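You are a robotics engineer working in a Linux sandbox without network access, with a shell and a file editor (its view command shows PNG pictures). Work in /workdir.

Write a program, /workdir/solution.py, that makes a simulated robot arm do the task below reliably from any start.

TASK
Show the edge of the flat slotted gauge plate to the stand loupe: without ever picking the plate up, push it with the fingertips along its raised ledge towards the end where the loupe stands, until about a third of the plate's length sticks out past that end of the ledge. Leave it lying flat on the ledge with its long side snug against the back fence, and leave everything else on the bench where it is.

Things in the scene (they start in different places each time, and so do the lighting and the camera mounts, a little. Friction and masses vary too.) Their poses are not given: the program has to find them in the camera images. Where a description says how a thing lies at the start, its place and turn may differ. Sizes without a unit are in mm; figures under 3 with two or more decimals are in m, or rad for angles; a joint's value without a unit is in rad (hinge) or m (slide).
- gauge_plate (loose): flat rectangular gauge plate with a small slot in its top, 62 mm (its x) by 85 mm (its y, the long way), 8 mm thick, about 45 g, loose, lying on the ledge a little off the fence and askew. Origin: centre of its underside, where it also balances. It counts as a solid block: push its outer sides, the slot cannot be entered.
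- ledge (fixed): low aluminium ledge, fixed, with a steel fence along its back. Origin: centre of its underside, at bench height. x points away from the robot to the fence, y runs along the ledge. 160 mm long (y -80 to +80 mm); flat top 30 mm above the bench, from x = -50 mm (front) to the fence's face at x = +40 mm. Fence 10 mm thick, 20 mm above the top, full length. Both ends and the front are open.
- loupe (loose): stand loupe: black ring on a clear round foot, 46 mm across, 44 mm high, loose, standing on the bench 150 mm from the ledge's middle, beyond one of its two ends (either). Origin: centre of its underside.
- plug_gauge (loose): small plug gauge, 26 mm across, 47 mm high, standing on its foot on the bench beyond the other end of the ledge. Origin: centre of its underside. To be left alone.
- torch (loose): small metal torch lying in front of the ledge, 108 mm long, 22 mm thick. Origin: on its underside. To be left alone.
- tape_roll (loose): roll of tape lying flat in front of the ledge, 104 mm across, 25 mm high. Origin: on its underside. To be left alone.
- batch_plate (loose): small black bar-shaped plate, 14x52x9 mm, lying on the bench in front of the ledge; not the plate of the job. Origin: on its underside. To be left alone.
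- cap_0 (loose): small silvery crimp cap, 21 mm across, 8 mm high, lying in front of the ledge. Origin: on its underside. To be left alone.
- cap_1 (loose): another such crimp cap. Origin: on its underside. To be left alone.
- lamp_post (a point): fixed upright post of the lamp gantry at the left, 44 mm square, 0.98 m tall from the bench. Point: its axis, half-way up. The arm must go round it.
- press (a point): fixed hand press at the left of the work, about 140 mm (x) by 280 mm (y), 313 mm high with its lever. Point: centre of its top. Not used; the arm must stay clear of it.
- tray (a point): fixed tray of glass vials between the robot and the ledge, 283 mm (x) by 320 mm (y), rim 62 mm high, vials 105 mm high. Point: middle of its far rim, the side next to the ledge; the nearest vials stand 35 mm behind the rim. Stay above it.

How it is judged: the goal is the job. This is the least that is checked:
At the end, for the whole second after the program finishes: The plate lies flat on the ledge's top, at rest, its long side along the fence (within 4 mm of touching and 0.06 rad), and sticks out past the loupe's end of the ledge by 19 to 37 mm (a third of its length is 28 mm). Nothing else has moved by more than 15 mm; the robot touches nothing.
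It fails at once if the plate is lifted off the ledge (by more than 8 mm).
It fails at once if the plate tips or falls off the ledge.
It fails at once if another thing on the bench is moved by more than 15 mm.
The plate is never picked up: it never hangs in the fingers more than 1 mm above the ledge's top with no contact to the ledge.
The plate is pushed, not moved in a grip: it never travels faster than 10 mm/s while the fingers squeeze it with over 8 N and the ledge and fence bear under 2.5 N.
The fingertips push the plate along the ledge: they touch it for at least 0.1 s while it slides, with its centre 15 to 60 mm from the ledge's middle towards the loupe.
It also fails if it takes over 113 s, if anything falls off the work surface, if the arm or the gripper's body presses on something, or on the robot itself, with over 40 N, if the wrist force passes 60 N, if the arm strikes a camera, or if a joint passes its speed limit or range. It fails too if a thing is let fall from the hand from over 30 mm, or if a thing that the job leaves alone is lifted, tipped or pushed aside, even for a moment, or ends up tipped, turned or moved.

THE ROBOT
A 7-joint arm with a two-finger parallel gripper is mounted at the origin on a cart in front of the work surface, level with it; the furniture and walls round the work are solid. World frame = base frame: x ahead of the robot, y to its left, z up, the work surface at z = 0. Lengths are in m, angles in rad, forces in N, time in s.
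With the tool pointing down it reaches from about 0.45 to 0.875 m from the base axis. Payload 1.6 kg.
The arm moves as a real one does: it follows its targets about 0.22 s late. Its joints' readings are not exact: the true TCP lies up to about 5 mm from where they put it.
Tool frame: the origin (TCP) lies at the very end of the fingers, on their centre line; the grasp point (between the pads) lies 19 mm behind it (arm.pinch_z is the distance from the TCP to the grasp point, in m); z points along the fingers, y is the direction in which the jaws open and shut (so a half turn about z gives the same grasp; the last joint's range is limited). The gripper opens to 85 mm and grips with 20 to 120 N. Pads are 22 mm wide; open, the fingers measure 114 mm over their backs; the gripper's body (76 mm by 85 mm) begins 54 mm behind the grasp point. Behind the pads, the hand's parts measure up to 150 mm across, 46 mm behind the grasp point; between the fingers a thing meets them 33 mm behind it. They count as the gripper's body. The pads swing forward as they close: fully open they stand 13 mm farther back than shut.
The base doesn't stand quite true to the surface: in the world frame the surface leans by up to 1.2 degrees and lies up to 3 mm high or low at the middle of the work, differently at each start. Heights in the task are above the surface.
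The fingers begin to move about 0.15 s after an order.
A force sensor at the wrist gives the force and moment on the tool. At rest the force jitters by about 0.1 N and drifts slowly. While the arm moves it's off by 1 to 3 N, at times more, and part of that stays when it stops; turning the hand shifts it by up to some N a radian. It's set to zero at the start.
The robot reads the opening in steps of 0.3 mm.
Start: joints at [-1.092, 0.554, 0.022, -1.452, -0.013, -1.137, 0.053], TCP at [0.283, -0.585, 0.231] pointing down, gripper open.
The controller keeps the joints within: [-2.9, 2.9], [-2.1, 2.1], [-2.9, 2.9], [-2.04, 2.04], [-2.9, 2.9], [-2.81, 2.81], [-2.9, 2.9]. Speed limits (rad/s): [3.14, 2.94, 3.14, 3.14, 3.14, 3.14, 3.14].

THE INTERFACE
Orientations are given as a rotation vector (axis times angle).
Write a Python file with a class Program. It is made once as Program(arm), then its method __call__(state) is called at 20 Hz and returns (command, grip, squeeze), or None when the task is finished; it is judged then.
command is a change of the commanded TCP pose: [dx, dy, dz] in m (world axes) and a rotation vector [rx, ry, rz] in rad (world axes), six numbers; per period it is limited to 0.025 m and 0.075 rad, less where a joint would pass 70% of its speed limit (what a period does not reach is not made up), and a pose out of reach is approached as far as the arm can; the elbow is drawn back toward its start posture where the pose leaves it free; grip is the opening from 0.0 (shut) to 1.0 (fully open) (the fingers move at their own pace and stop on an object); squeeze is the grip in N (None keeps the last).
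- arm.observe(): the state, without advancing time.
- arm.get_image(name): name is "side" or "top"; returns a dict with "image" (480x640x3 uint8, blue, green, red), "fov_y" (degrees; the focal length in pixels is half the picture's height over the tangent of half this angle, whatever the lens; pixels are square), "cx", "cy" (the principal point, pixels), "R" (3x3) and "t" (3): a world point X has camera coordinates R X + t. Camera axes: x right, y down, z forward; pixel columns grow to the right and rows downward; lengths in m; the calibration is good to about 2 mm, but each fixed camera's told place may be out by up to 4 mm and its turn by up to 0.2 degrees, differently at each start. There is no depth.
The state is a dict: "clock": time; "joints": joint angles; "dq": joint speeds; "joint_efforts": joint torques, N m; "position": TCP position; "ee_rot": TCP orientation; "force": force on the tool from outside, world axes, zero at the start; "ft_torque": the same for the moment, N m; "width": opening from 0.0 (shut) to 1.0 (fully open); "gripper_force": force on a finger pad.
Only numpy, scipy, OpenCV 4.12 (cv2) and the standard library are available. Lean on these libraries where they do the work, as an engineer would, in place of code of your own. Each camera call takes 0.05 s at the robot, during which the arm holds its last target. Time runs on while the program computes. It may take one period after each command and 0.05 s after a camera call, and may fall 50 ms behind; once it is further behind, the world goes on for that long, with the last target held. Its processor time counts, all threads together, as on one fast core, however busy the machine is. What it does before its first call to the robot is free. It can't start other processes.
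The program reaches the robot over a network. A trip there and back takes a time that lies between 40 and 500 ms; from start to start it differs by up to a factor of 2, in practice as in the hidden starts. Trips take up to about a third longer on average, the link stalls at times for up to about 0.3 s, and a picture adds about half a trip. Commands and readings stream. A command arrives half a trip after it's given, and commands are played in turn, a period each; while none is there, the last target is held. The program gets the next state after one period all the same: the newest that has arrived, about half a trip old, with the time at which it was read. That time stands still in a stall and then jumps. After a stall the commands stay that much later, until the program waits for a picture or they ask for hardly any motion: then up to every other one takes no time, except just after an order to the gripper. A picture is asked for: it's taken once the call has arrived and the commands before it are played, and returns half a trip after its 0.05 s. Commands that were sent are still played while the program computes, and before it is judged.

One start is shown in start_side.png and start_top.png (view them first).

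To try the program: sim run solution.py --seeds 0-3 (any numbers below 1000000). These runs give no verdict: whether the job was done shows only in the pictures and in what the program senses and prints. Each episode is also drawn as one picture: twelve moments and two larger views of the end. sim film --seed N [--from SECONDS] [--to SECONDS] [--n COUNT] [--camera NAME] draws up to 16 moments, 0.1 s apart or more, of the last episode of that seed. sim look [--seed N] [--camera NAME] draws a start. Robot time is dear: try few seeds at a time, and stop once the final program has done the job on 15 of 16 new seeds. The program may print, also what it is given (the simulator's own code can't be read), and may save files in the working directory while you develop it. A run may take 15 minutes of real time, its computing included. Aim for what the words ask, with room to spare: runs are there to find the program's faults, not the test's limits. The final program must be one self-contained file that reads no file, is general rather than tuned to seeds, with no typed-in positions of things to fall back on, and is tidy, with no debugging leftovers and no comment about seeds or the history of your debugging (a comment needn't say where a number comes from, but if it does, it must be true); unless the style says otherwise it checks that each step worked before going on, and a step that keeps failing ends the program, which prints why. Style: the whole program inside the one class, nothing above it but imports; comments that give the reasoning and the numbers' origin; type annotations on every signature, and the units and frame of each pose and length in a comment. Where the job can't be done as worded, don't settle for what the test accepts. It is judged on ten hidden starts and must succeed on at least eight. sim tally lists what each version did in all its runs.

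View /workdir/start_side.png

View /workdir/start_top.png

```bash
cd /workdir; ls -la; sim --help; nproc; python3 -V
```

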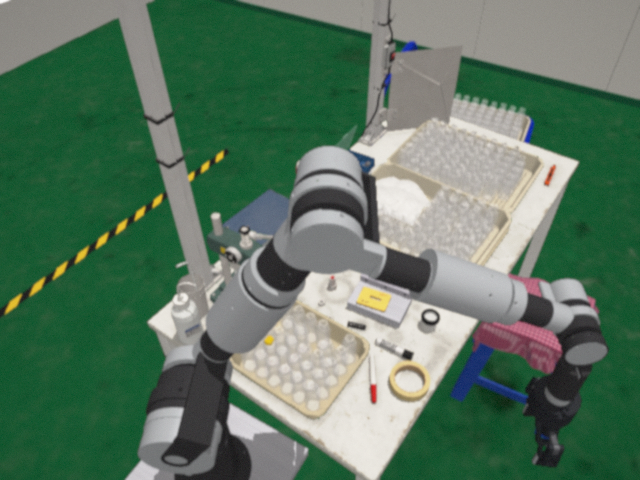

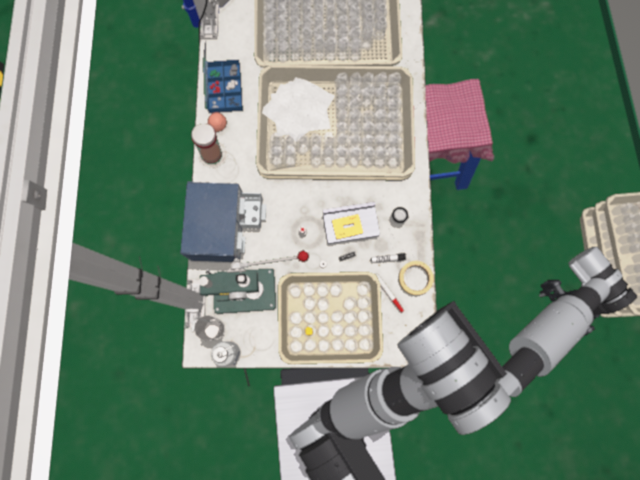

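```text
total 856
drwxr-xr-x  3 agent agent   4096 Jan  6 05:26 .
drwxr-xr-x 23 root  root    4096 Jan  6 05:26 ..
drwxr-xr-x  2 agent agent   4096 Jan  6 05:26 pics
-rw-r--r--  1 agent agent 492795 Jan  1  1970 start_side.png
-rw-r--r--  1 agent agent 364797 Jan  1  1970 start_top.png
usage: sim [-h] {run,look,film,tally} ...

positional arguments:
  {run,look,film,tally}

options:
  -h, --help            show this help message and exit
4
Python 3.13.15
```

```bash
cd /workdir; sim run --help; sim look --help; sim film --help; sim tally; ls pics; python3 -c "
import cv2
a=cv2.imread('start_top.png')[180:300,280:440];b=cv2.imread('start_side.png')[250:370,300:460]
import numpy as np
cv2.imwrite('z.png',np.vstack([cv2.resize(x,None,fx=6,fy=6,interpolation=cv2.INTER_CUBIC) for x in (a,b)]))"; pip list 2>/dev/null
```

View /workdir/z.png

```text
usage: sim run [-h] [--seeds SEEDS] [--film] program

positional arguments:
  program

options:
  -h, --help     show this help message and exit
  --seeds SEEDS
  --film
usage: sim look [-h] [--seed SEED] [--camera CAMERA]

options:
  -h, --help       show this help message and exit
  --seed SEED
  --camera CAMERA
usage: sim film [-h] [--seed SEED] [--from START] [--to STOP] [--n N]
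                [--camera CAMERA]

options:
  -h, --help       show this help message and exit
  --seed SEED
  --from START
  --to STOP
  --n N
  --camera CAMERA
no runs yet
```

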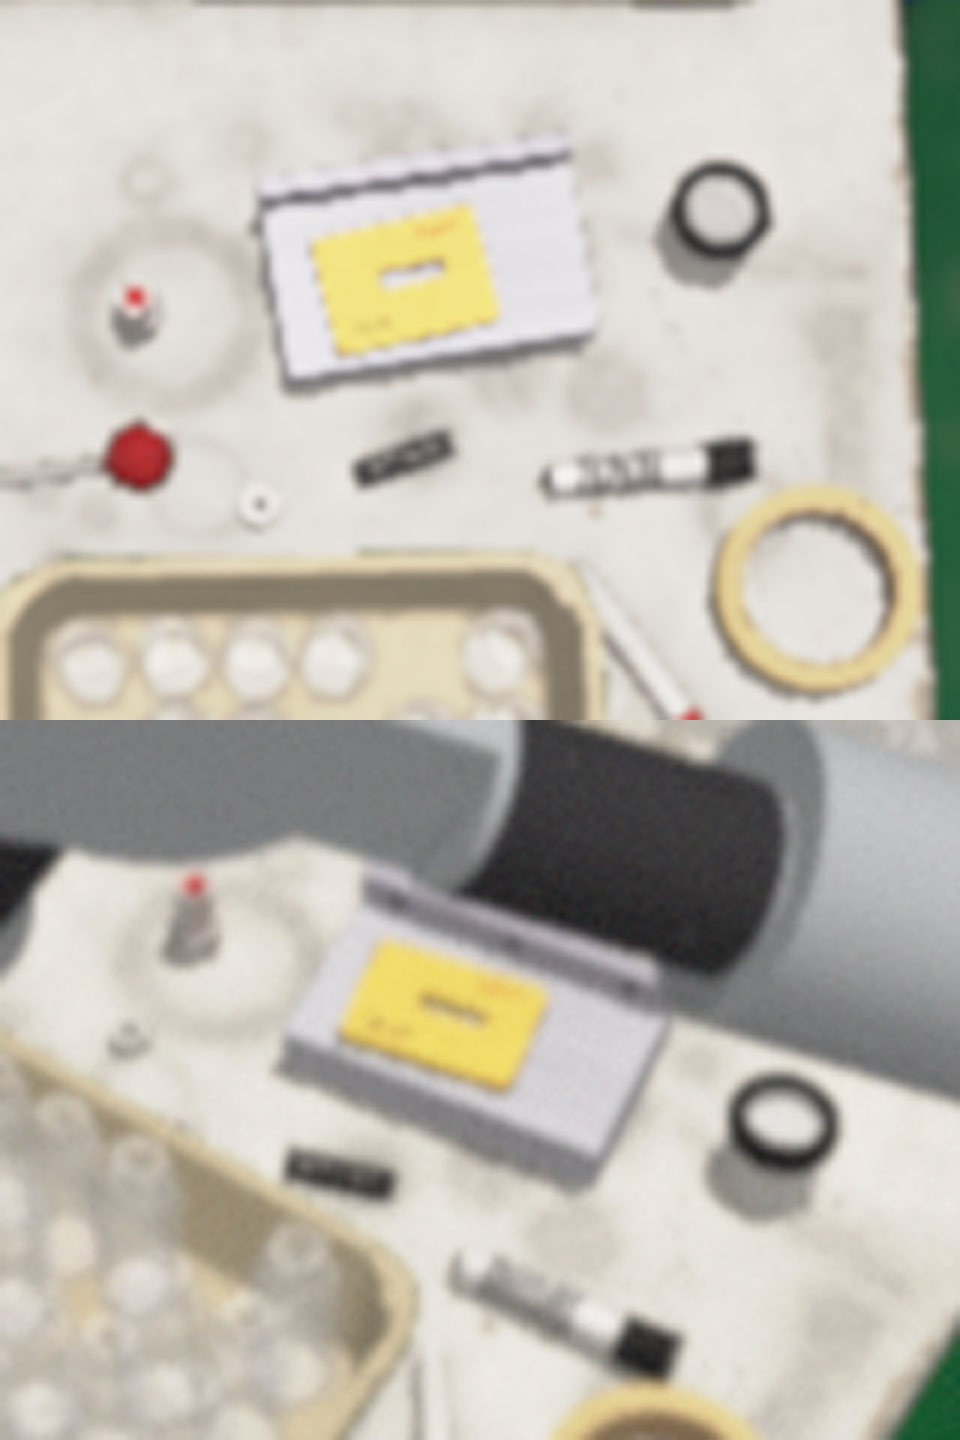

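```bash
cd /workdir; for s in 0 1 2 3 4 5; do sim look --seed $s --camera top; done; sim look --seed 1;  ls pics
```

```text
picture: /workdir/pics/look_1.png
picture: /workdir/pics/look_2.png
picture: /workdir/pics/look_3.png
picture: /workdir/pics/look_4.png
picture: /workdir/pics/look_5.png
picture: /workdir/pics/look_6.png
picture: /workdir/pics/look_7.png
look_1.png
look_2.png
look_3.png
look_4.png
look_5.png
look_6.png
look_7.png
```

```bash
cd /workdir; python3 -c "
import cv2,numpy as np
I=[cv2.imread(f'pics/look_{i}.png') for i in range(1,8)]
print([i.shape for i in I])
cv2.imwrite('z.png',np.vstack([np.hstack(I[:3]),np.hstack(I[3:6])]))"
mkdir -p data
cat > grab.py <<'E'
import numpy as np, pickle, time
class Program:
    def __init__(s, arm):
        s.arm=arm
        print([a for a in dir(arm) if not a.startswith('_')], arm.pinch_z)
    def __call__(s, st):
        d={'st':st,'top':[s.arm.get_image('top') for _ in range(3)],'side':[s.arm.get_image('side') for _ in range(3)]}
        print(st, s.arm.observe()['clock'])
        print({k:v for k,v in d['top'][0].items() if k!='image'});print({k:v for k,v in d['side'][0].items() if k!='image'})
        pickle.dump(d,open(f'data/g_{time.time_ns()}.pkl','wb'))
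        return None
E
sim run grab.py --seeds 0-1
```

View /workdir/z.png

```text
[(480, 640, 3), (480, 640, 3), (480, 640, 3), (480, 640, 3), (480, 640, 3), (480, 640, 3), (480, 640, 3)]
seed 0: ran (2.99 s)
  peaks (forces smoothed over 0.04 s; joint_speed as a share of its limit): {'wrist_N': 0.02, 'joint_speed': 0.0}
  printed:
    ['PlanningError', 'get_image', 'observe', 'pinch_z'] 0.0187
    {'clock': 0.0, 'joints': array([-1.0917993 ,  0.55436345,  0.02248765, -1.45153244, -0.01292229,
           -1.13660015,  0.05282262]), 'dq': array([-0.00176375, -0.00064287, -0.00189932,  0.00060168,  0.00095013,
            0.0025859 ,  0.00012635]), 'joint_efforts': array([-2.78566321e-01, -4.06737858e+01, -1.65206863e+00,  1.43281250e+01,
           -5.38182697e-01, -9.34377086e-03,  3.61915067e-03]), 'position': array([ 0.2832471 , -0.58498544,  0.23082296]), 'ee_rot': array([-2.66143207e+00,  1.66835949e+00,  9.50219222e-04]), 'force': array([0., 0., 0.]), 'ft_torque': array([-0.00337473, -0.0021829 , -0.00507613]), 'gripper_force': 0.0, 'width': 1.0013348946135832} 1.6167
    {'fov_y': 49.50352409085868, 'cx': 315.9156030314635, 'cy': 226.99525164264924, 'R': array([[-0.00271125, -0.99994813, -0.00981761],
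           [-0.97626111,  0.00477309, -0.21654436],
           [ 0.21657999,  0.00899745, -0.97622341]]), 't': array([0.03238812, 0.59995274, 1.47691828])}
    {'fov_y': 48.26516322584325, 'cx': 329.44761141205225, 'cy': 236.01707831653226, 'R': array([[ 0.47358454, -0.88035884, -0.02619168],
           [-0.62240717, -0.31348405, -0.71717297],
           [ 0.62315889,  0.35594391, -0.69640285]]), 't': array([-0.24568926,  0.53907482,  1.18550851])}
seed 1: ran (3.38 s)
  peaks (forces smoothed over 0.04 s; joint_speed as a share of its limit): {'wrist_N': 0.02, 'joint_speed': 0.0}
  printed:
    ['PlanningError', 'get_image', 'observe', 'pinch_z'] 0.0187
    {'clock': 0.0, 'joints': array([-1.09182433,  0.55372173,  0.02245596, -1.4525443 , -0.01292364,
           -1.13656016,  0.05279386]), 'dq': array([-1.71461029e-03,  7.68159425e-05,  1.90240189e-03,  1.27996526e-03,
            7.03718993e-04,  1.70141778e-03,  8.49931333e-04]), 'joint_efforts': array([ 5.76213159e-01, -4.52146214e+01, -1.35949142e+00,  1.26905845e+01,
           -4.97676528e-01, -1.41344513e-02,  3.52563967e-03]), 'position': array([ 0.28300546, -0.58460586,  0.23085868]), 'ee_rot': array([-2.66130768e+00,  1.66830138e+00,  1.42552974e-03]), 'force': array([0., 0., 0.]), 'ft_torque': array([ 0.00500918, -0.01146076,  0.00339078]), 'gripper_force': 0.0, 'width': 1.0013348946135832} 1.975
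    {'fov_y': 49.50352409085868, 'cx': 315.9156030314635, 'cy': 226.99525164264924, 'R': array([[-0.01894996, -0.9998032 ,  0.00587003],
           [-0.98411378,  0.01761537, -0.17666286],
           [ 0.17652469, -0.00912454, -0.98425392]]), 't': array([0.02034585, 0.56595651, 1.49409473])}
    {'fov_y': 48.26516322584325, 'cx': 329.44761141205225, 'cy': 236.01707831653226, 'R': array([[ 0.47833164, -0.87807621, -0.01345412],
           [-0.64781719, -0.34247172, -0.68047484],
           [ 0.59290111,  0.33420845, -0.73264792]]), 't': array([-0.2585187 ,  0.53165774,  1.2098748 ])}
2 run
```

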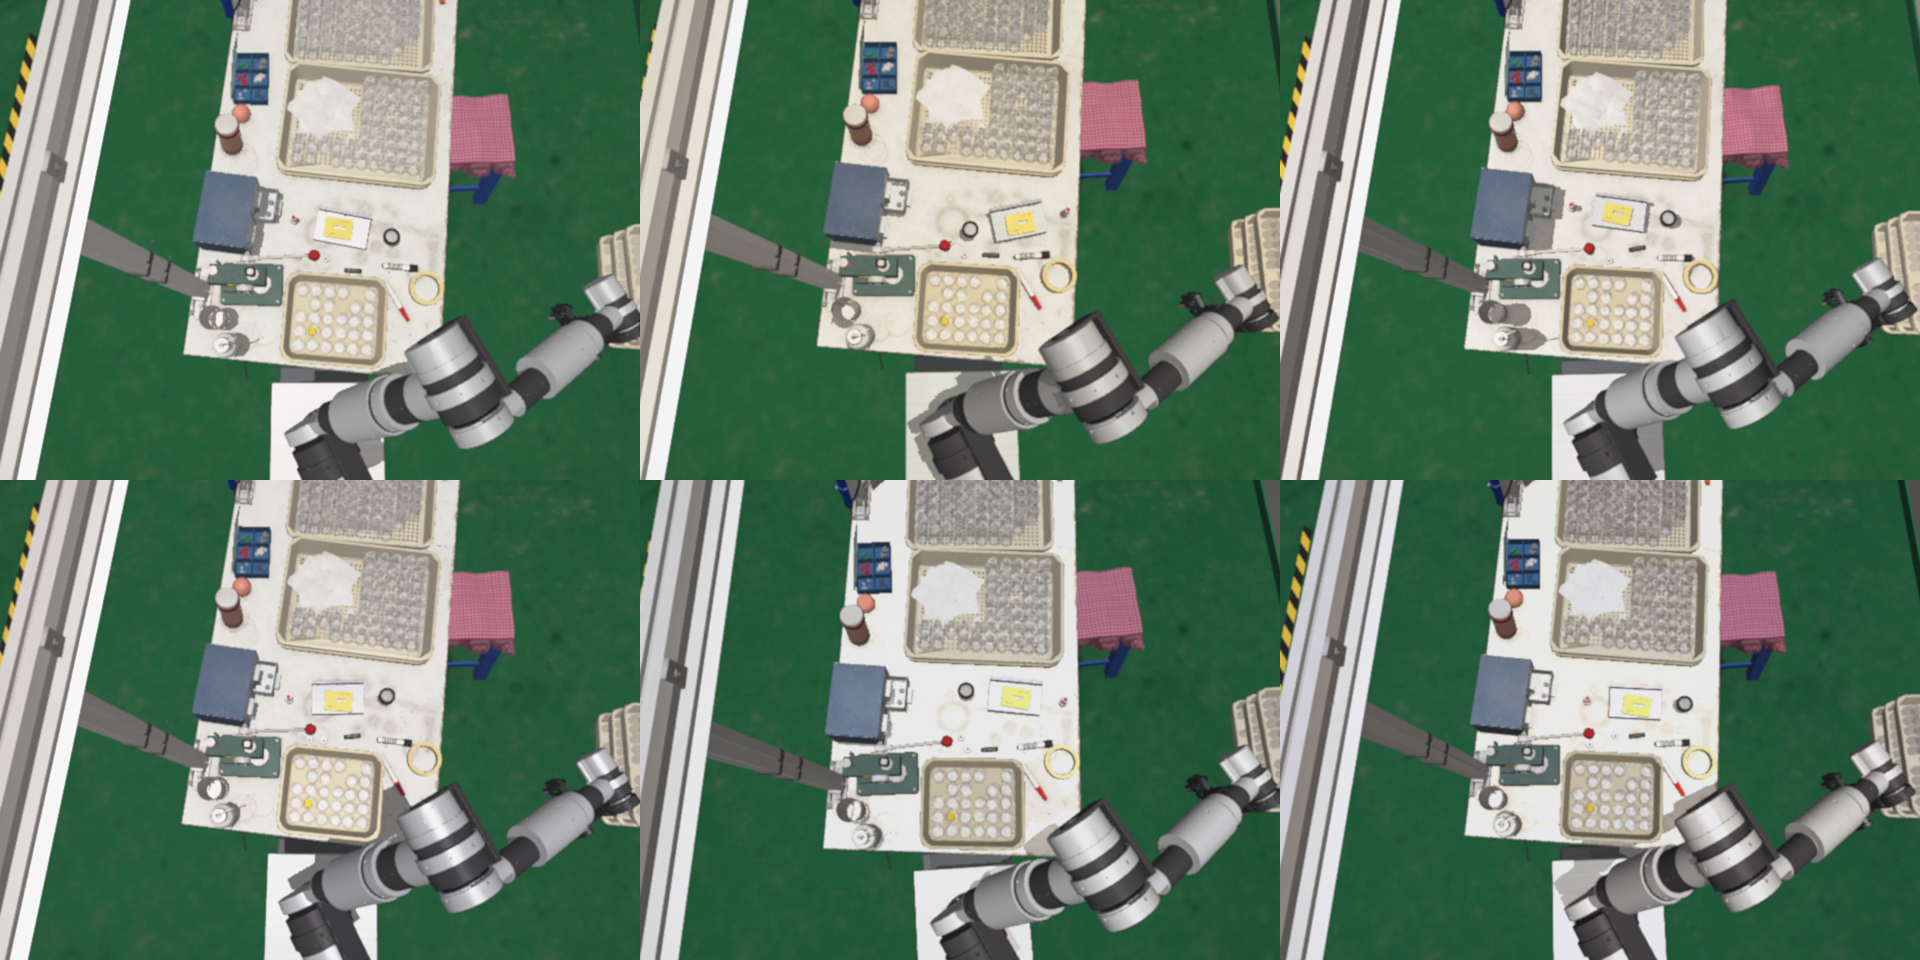

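```bash
cd /workdir; sed -i '/print/d' grab.py; sim run grab.py --seeds 2-11 | grep seed; cat > common.py <<'E'
import numpy as np, cv2, pickle, glob
def load(): return [pickle.load(open(f,'rb')) for f in sorted(glob.glob('data/g_*.pkl'))]
def proj(c,P):
    q=P@c['R'].T+c['t']; f=240/np.tan(np.radians(c['fov_y'])/2)
    return np.stack([f*q[...,0]/q[...,2]+c['cx'],f*q[...,1]/q[...,2]+c['cy']],-1)
def ortho(c,img,z,x0,x1,y0,y1,res):
    X,Y=np.meshgrid(np.arange(x1,x0,-res),np.arange(y1,y0,-res),indexing='ij')
    uv=proj(c,np.stack([X,Y,np.full_like(X,z)],-1)).astype(np.float32)
    return cv2.remap(img,uv[...,0],uv[...,1],cv2.INTER_CUBIC)
E
python3 -c "
from common import *
D=load()
for cam in ('top','side'):
  T=[ortho(d[cam][0],np.mean([c['image'] for c in d[cam]],0).astype(np.uint8),.03,.48,.78,-.3,.18,.00075) for d in D]
  cv2.imwrite(cam+'.png',np.vstack([np.hstack(T[i:i+3]) for i in range(0,12,3)]))
  for d in D[:4]: print(-d[cam][0]['R'].T@d[cam][0]['t'])
  print(np.std([c['image'][200:260,300:400].astype(float) for c in D[0][cam]],0,ddof=1).mean())
"
```

View /workdir/top.png

View /workdir/side.png

```text
seed 2: ran (3.75 s)
seed 3: ran (3.1 s)
seed 4: ran (4.12 s)
seed 5: ran (3.26 s)
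seed 6: ran (3.03 s)
seed 7: ran (3.7 s)
seed 8: ran (3.46 s)
seed 9: ran (4.18 s)
seed 10: ran (3.08 s)
seed 11: ran (3.1 s)
[0.2659274  0.01623432 1.57203656]
[0.29360654 0.02400523 1.57043266]
[0.23617706 0.00604552 1.58010646]
[ 0.2437978  -0.0060416   1.59227208]
0.23630043162483091
[-0.28688149 -0.46927789  1.20576638]
[-0.24926142 -0.44927176  1.24471384]
[-0.3116879  -0.46723753  1.20034068]
[-0.25727062 -0.48144324  1.20690665]
1.5849936533930902
```

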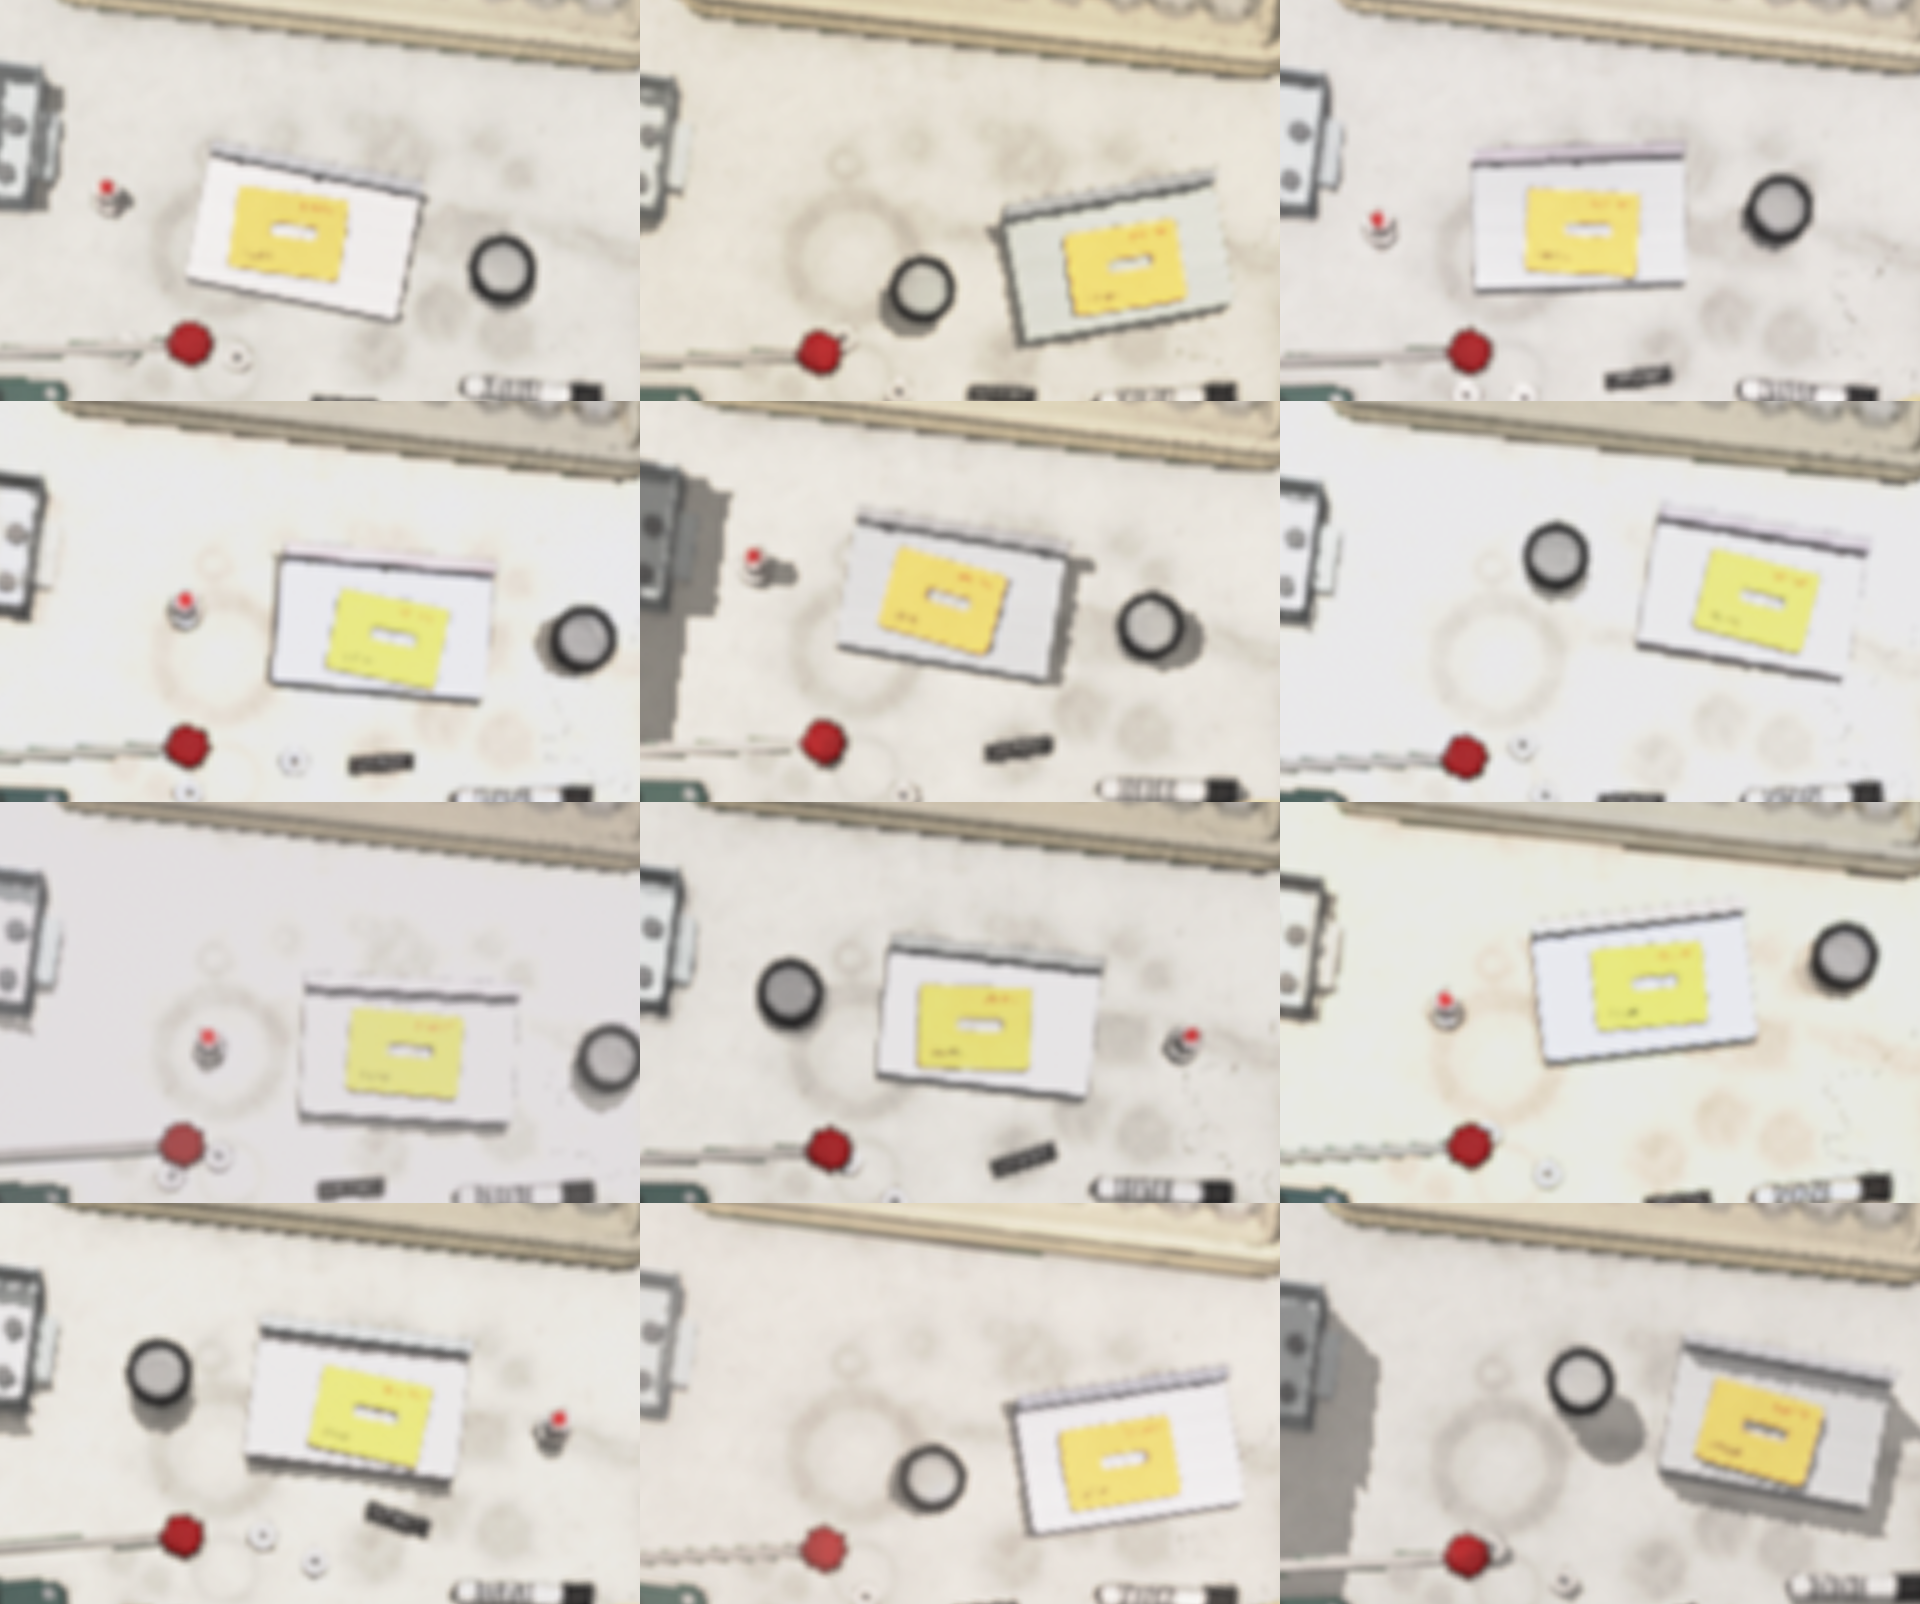

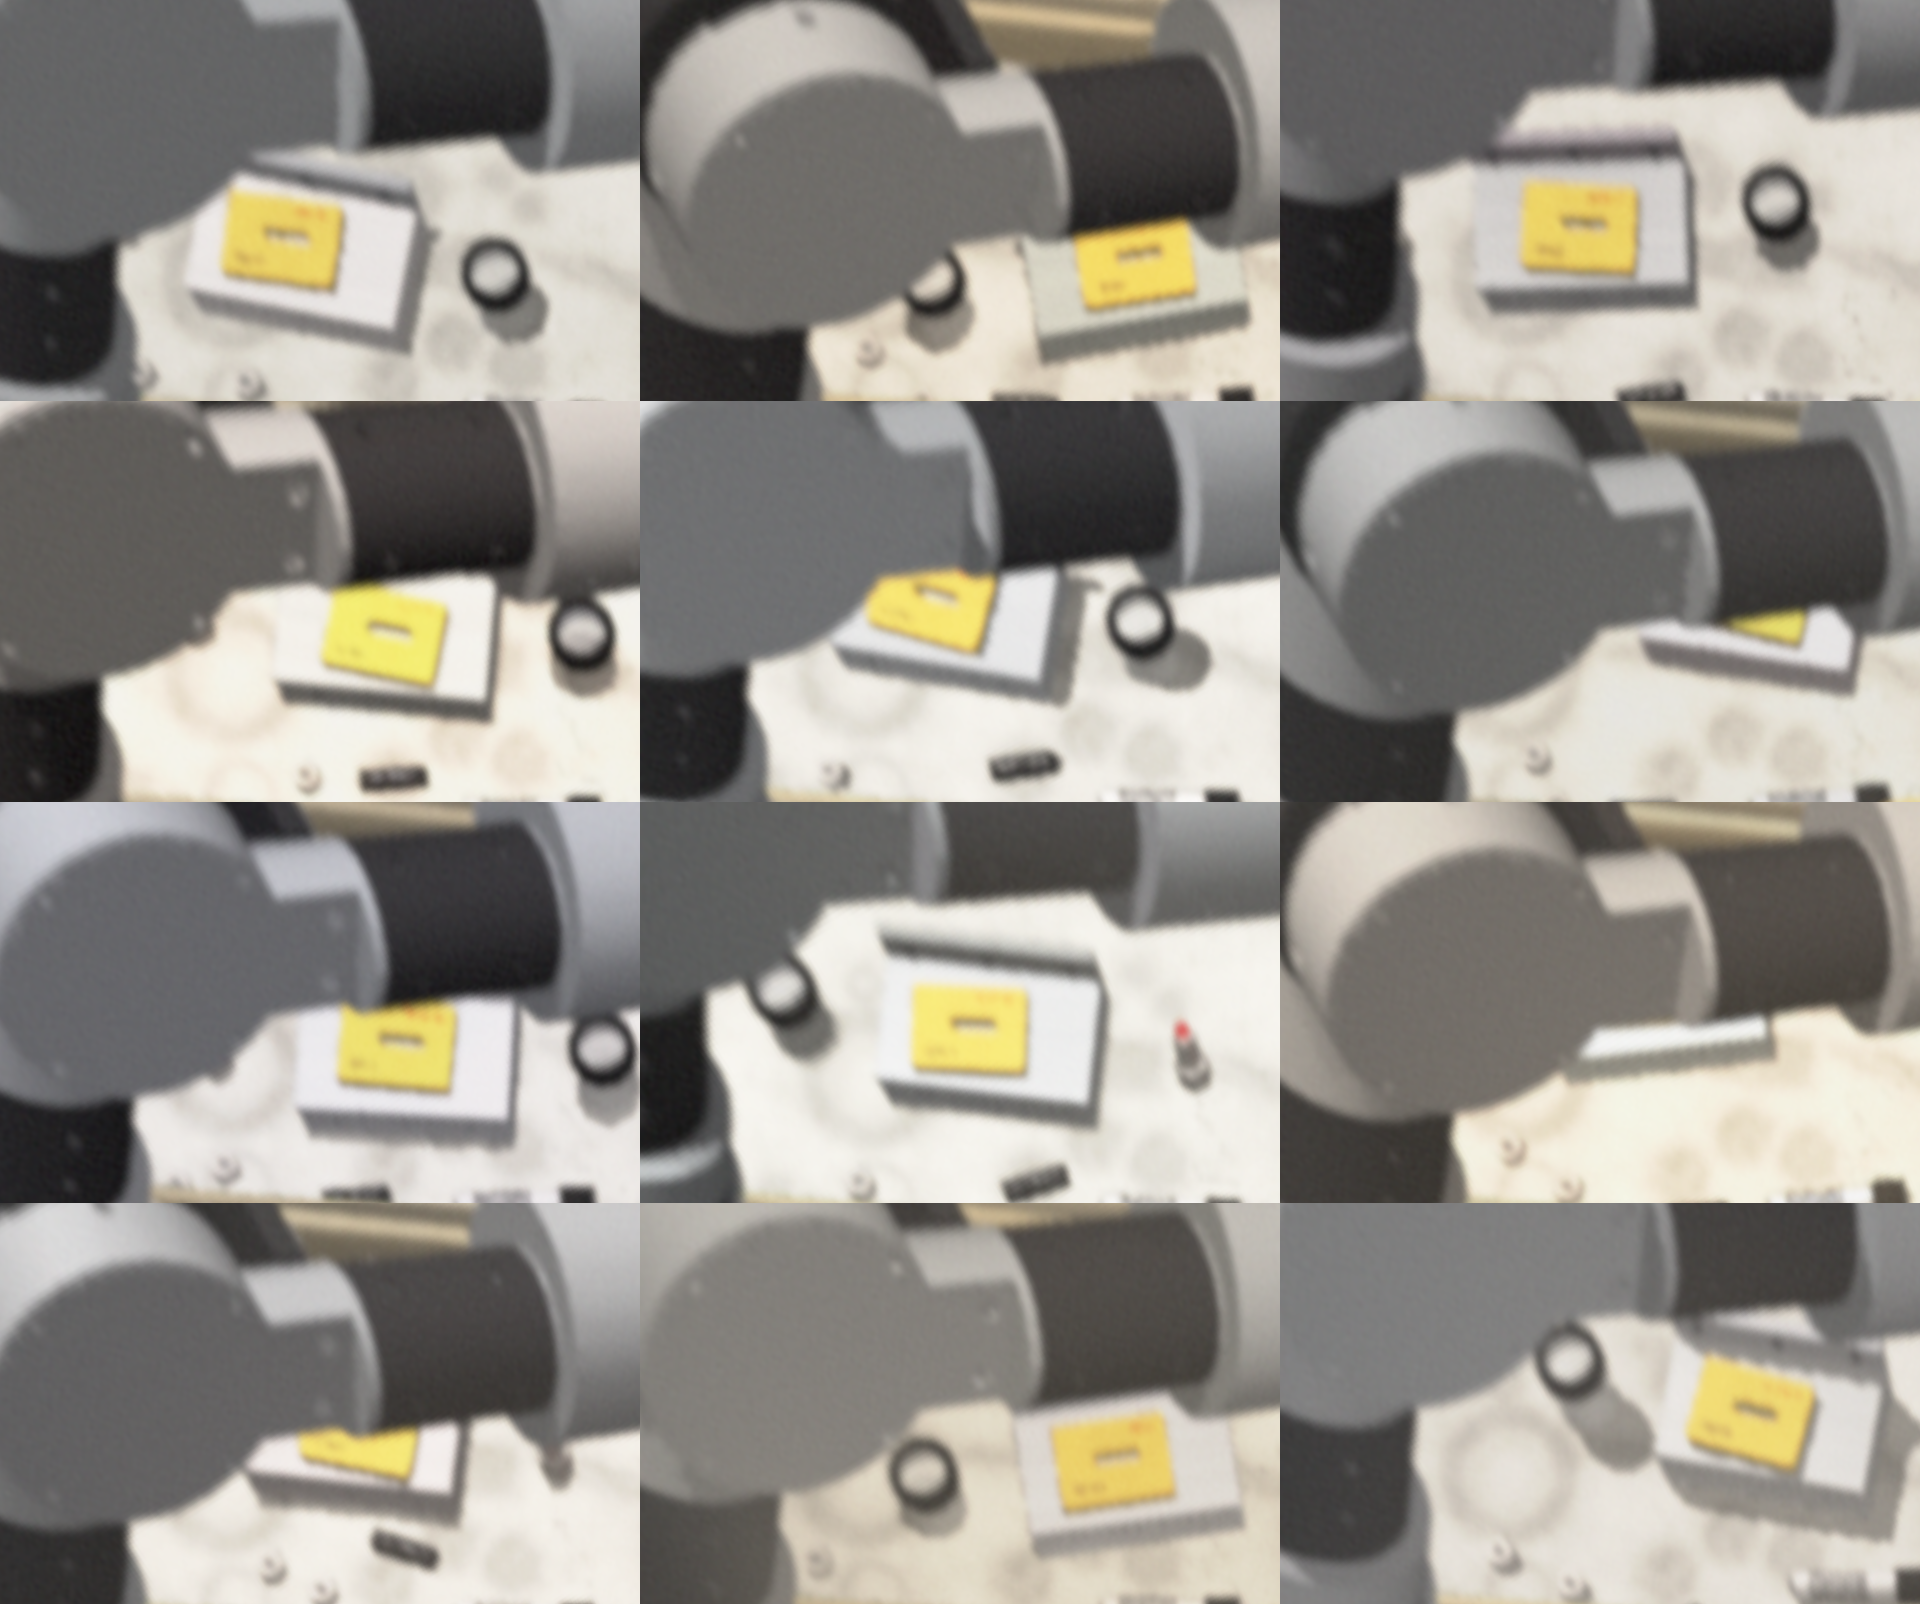

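```bash
cd /workdir; cat > vis.py <<'E'
import cv2
import numpy as np
from scipy.optimize import least_squares
from scipy.special import ndtr
class V:
    PLATE = np.array([0.062, 0.085, 0.008])
    HALF_LEN=0.080; FRONT_X=-0.050; FENCE_X=0.040; FENCE_T=0.010; TOP_Z=0.030; FENCE_Z=0.050
    LOUPE_Y=0.150; LOUPE_R=0.023; LOUPE_Z=0.044
    CELL=0.002

    @staticmethod
    def place(pose, points):
        c, s = np.cos(pose[2]), np.sin(pose[2])
        return np.asarray(points, float) @ np.array([[c, s, 0], [-s, c, 0], [0, 0, 1]]) + [pose[0], pose[1], 0]

    @staticmethod
    def project(cam, points):
        q = points @ cam["R"].T + cam["t"]
        focal = cam["image"].shape[0] / 2 / np.tan(np.radians(cam["fov_y"]) / 2)
        return focal * q[..., :2] / q[..., 2:] + [cam["cx"], cam["cy"]]

    def sample(self, cam, layer, points):
        uv = self.project(cam, points).astype(np.float32)
        return cv2.remap(layer, uv[..., 0], uv[..., 1], cv2.INTER_LINEAR)

    @staticmethod
    def grid(xs, ys, z):
        return np.stack(np.meshgrid(xs, ys, [z], indexing="ij"), -1)[:, :, 0]

    def cover(self, cam, pose, xs, ys, zs, pixels):
        corners = self.project(cam, self.place(pose, [(x, y, z) for x in xs for y in ys for z in zs]))
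        hull = corners[cv2.convexHull(corners.astype(np.float32), returnPoints=False)[:, 0]]
        edge = np.roll(hull, -1, 0) - hull
        inward = np.c_[-edge[:, 1], edge[:, 0]] / np.linalg.norm(edge, axis=1)[:, None]
        depth = pixels @ inward.T - np.sum(hull * inward, 1)
        return ndtr(depth/0.8).prod(1)

    def patch(self, cam, pose, hx, hy, z):
        outline = self.project(cam, self.place(pose, [(-hx,-hy,z),(hx,-hy,z),(hx,hy,z),(-hx,hy,z)]))
        mask = np.zeros(cam["image"].shape[:2], np.uint8)
        cv2.fillConvexPoly(mask, np.int32(np.round(outline)), 1)
        return np.argwhere(mask)[:, ::-1]

    @staticmethod
    def yellowness(cam):
        b, g, r = cv2.split(cam["image"].astype(np.float32))
        return np.minimum(g, r) - b

    def find_plate(self, cam):
        yellow = self.yellowness(cam)
        floor = self.grid(np.arange(0.3, 0.9, self.CELL), np.arange(-0.6, 0.6, self.CELL), self.TOP_Z + self.PLATE[2])
        view = self.sample(cam, yellow, floor)
        best=None
        for level in (40,55,70):
            for contour in cv2.findContours(np.uint8(view > level), cv2.RETR_EXTERNAL, cv2.CHAIN_APPROX_SIMPLE)[0]:
                (col, row), (w, h), angle = cv2.minAreaRect(contour)
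                size = np.sort([w, h]) * self.CELL
                fill = cv2.contourArea(contour) / max(w * h, 1)
                miss = np.abs(size - self.PLATE[:2]).max()
                if fill > 0.8 and miss < 0.010 and (best is None or miss < best[0]):
                    yaw = -np.radians(angle) + (0 if w > h else np.pi / 2)
                    best = miss, np.r_[floor[round(row), round(col), :2], (yaw + np.pi / 2) % np.pi - np.pi / 2]
        if best is None: return None
        pixels = self.patch(cam, best[1], self.PLATE[0]/2+.01, self.PLATE[1]/2+.01, self.TOP_Z)
        seen = yellow[pixels[:,1], pixels[:,0]]
        def misfit(pose):
            c = self.plate_cover(cam, pose, pixels)
            A = np.c_[c, 1-c]
            return A @ np.linalg.lstsq(A, seen, rcond=None)[0] - seen
        return least_squares(misfit, best[1], x_scale=[.001,.001,.02], loss="soft_l1", f_scale=10).x

    def plate_cover(self, cam, pose, pixels):
        hx, hy = self.PLATE[:2]/2
        return self.cover(cam, pose, (-hx,hx), (-hy,hy), (self.TOP_Z+self.PLATE[2],), pixels)

    def find_ledge(self, cam, plate):
        grey = cam["image"].astype(np.float32).mean(2)
        stripes = cv2.morphologyEx(grey, cv2.MORPH_BLACKHAT, np.ones((7, 1), np.uint8))
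        ys = np.linspace(-self.HALF_LEN, self.HALF_LEN, 33)
        lines = np.vstack([self.grid([self.FENCE_X], ys, (self.TOP_Z+self.FENCE_Z)/2)[0], self.grid([self.FRONT_X], ys, self.TOP_Z/2)[0]])
        shifts = self.grid(np.arange(-0.016, 0.026, 0.001), np.arange(-0.04, 0.041, 0.002), 0).reshape(-1, 3)
        best = (-1, None)
        for yaw in plate[2] + np.arange(-0.4, 0.4, 0.02):
            centres = self.place([*plate[:2], yaw], shifts)
            score = np.sqrt(self.sample(cam, stripes, centres[:, None] + self.place([0, 0, yaw], lines))).mean(1)
            if score.max() > best[0]:
                best = score.max(), np.r_[centres[score.argmax(), :2], yaw]
        pixels = self.patch(cam, best[1], 0.066, 0.094, self.TOP_Z)
        hx, hy = self.PLATE[:2]/2+.003
        pixels = pixels[self.cover(cam, plate, (-hx,hx), (-hy,hy), (self.TOP_Z,self.TOP_Z+self.PLATE[2]), pixels) < 0.1]
        seen = grey[pixels[:,1], pixels[:,0]]
        ends = (-self.HALF_LEN, self.HALF_LEN); back = self.FENCE_X+self.FENCE_T
        def misfit(pose):
            faces = [((self.FRONT_X, back), ends, (0, self.TOP_Z)),
                     ((self.FRONT_X,), ends, (0, self.TOP_Z)),
                     ((self.FRONT_X, back), ends, (self.TOP_Z,)),
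                     ((self.FENCE_X, back), ends, (self.TOP_Z, self.FENCE_Z)),
                     ((self.FENCE_X, back), ends, (self.FENCE_Z,))]
            A = np.column_stack([np.ones(len(pixels))] + [self.cover(cam, pose, *f, pixels) for f in faces])
            return A @ np.linalg.lstsq(A, seen, rcond=None)[0] - seen
        fit = least_squares(misfit, best[1], x_scale=[.001,.001,.01], loss="soft_l1", f_scale=10)
        self.dbg=(best, 1-np.var(fit.fun)/np.var(seen))
        return fit.x

    def find_loupe(self, cam, ledge):
        grey = cam["image"].astype(np.float32).mean(2)
        a = np.linspace(0, 2*np.pi, 24, endpoint=False)
        circle = np.c_[np.cos(a), np.sin(a), 0*a]
        span = np.arange(-0.03, 0.03, 0.001)
        out=[]
        for side in (-1, 1):
            local = self.grid(span, span+side*self.LOUPE_Y, self.LOUPE_Z).reshape(-1,3)
            centres = self.place(ledge, local)[:, None]
            ring = self.sample(cam, grey, centres + 0.021*circle).mean(1)
            lens = self.sample(cam, grey, centres + 0.010*circle).mean(1)
            s=1-ring/lens
            out.append((round(float(s.max()),2), (local[s.argmax(),:2]*1000).round().tolist()))
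        return out
E
cat > tv.py <<'E'
from common import *; from vis import V; import time
np.set_printoptions(precision=1,suppress=True,linewidth=200)
v=V();T=[]
for i,d in enumerate(load()):
    c=d['top'][0]; t=time.process_time()
    p=v.find_plate(c); l=v.find_ledge(c,p); lo=v.find_loupe(c,l)
    rel=v.place([0,0,-l[2]],[*(p-l)[:2],0])
    im=c['image'].astype(float); red=(im[...,2]-im[...,1]).astype(np.float32)
    G=v.grid(np.arange(-.04,.04,.001),np.arange(-.2,.2,.001),.047); r=v.sample(c,red,v.place(l,G)); k=np.unravel_index(r.argmax(),r.shape)
    print(i,l*1000,'rel',rel[:2]*1000,round(p[2]-l[2],3),lo,'plug',G[k][:2]*1000,(v.dbg[0][1]-l)*1000,round(v.dbg[0][0],1),round(v.dbg[1],2),round(time.process_time()-t,2))
    S=8;u0=np.int32(v.project(c,np.r_[l[:2],.03]))-[40,30]
    z=cv2.resize(c['image'][u0[1]:u0[1]+60,u0[0]:u0[0]+80],None,fx=S,fy=S,interpolation=cv2.INTER_CUBIC)
    def poly(pose,P,col): cv2.polylines(z,[np.int32((v.project(c,v.place(pose,P))-u0+.5)*S)],True,col,1)
    poly(l,[(-.05,-.08,.03),(.04,-.08,.03),(.04,.08,.03),(-.05,.08,.03)],(0,0,255))
    poly(l,[(.05,-.08,.05),(.04,-.08,.05),(.04,.08,.05),(.05,.08,.05)],(255,0,0))
    poly(p,[(-.031,-.0425,.038),(.031,-.0425,.038),(.031,.0425,.038),(-.031,.0425,.038)],(0,128,0))
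    T.append(z)
cv2.imwrite('z.png',np.vstack([np.hstack(T[i:i+3]) for i in range(0,12,3)]))
E
python3 tv.py
```

View /workdir/z.png

```text
0 [ 607.2  -46.8 -197.2] rel [-5.9 10. ] 0.055 [(0.61, [-2.0, -151.0]), (0.13, [-10.0, 173.0])] plug [ -1. 149.] [-0.8 -4.  -4.9] 7.2 0.81 0.38
1 [ 586.8 -177.3  179.6] rel [-9.3 -3.5] -0.024 [(0.28, [-18.0, -164.0]), (0.59, [0.0, 148.0])] plug [   1. -152.] [ 1.  -1.4 -4. ] 8.5 0.9 0.48
2 [617.2 -43.5  43.2] rel [-13.2  -2. ] -0.096 [(0.58, [-3.0, -149.0]), (0.12, [10.0, 178.0])] plug [  0. 150.] [-0.2  0.   4.2] 7.8 0.88 0.41
3 [ 613.9 -106.4  -90.1] rel [-13.5  -4.5] -0.112 [(0.58, [-2.0, -149.0]), (0.06, [9.0, 166.0])] plug [ -1. 147.] [ 0.5 -0.4  8. ] 8.5 0.87 0.44
4 [ 634.7  -56.8 -165.4] rel [-8.1  9.2] -0.109 [(0.61, [-2.0, -147.0]), (0.2, [-19.0, 164.0])] plug [  0. 152.] [ 0.4  3.1 -8.9] 8.5 0.49 0.52
5 [ 636.4 -173.7 -168.4] rel [-7.4 -3.7] -0.081 [(0.23, [-27.0, -180.0]), (0.57, [-1.0, 149.0])] plug [   0. -150.] [ 0.7  0.2 -0.8] 9.4 0.97 0.42
6 [ 592.6 -125.9  -49.4] rel [-2.5  3.3] -0.04 [(0.47, [0.0, -149.0]), (0.08, [8.0, 130.0])] plug [  1. 150.] [ 0.4 -0.7 -0.2] 8.6 0.91 0.48
7 [ 618.8  -82.4 -115.1] rel [-10.9  11. ] 0.079 [(0.09, [14.0, -132.0]), (0.55, [-3.0, 150.0])] plug [   0. -148.] [ 0.2  1.  -0.6] 8.7 0.9 0.44
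8 [645.1 -91.6 113.7] rel [-5.1 -3.9] -0.03 [(0.59, [-2.0, -150.0]), (0.07, [10.0, 131.0])] plug [ -2. 148.] [-0.2  0.1 10.1] 8.5 0.93 0.43
9 [ 631.3  -87.6 -120.9] rel [-11.6 -10.6] -0.09 [(0.09, [-28.0, -125.0]), (0.58, [0.0, 149.0])] plug [   2. -149.] [  0.4  -0.8 -10.4] 9.7 0.89 0.51
10 [ 594.1 -185.2  150.5] rel [-9.3  8.2] 0.009 [(0.24, [-21.0, -159.0]), (0.52, [-1.0, 149.0])] plug [  -1. -150.] [-0.6  2.2  8.8] 6.5 0.9 0.45
11 [ 615.1 -190.9 -188.9] rel [-10.9  11.1] -0.088 [(0.22, [19.0, -159.0]), (0.61, [-1.0, 149.0])] plug [   1. -151.] [ 0.1 -0.8 12. ] 7.4 0.56 0.48
```

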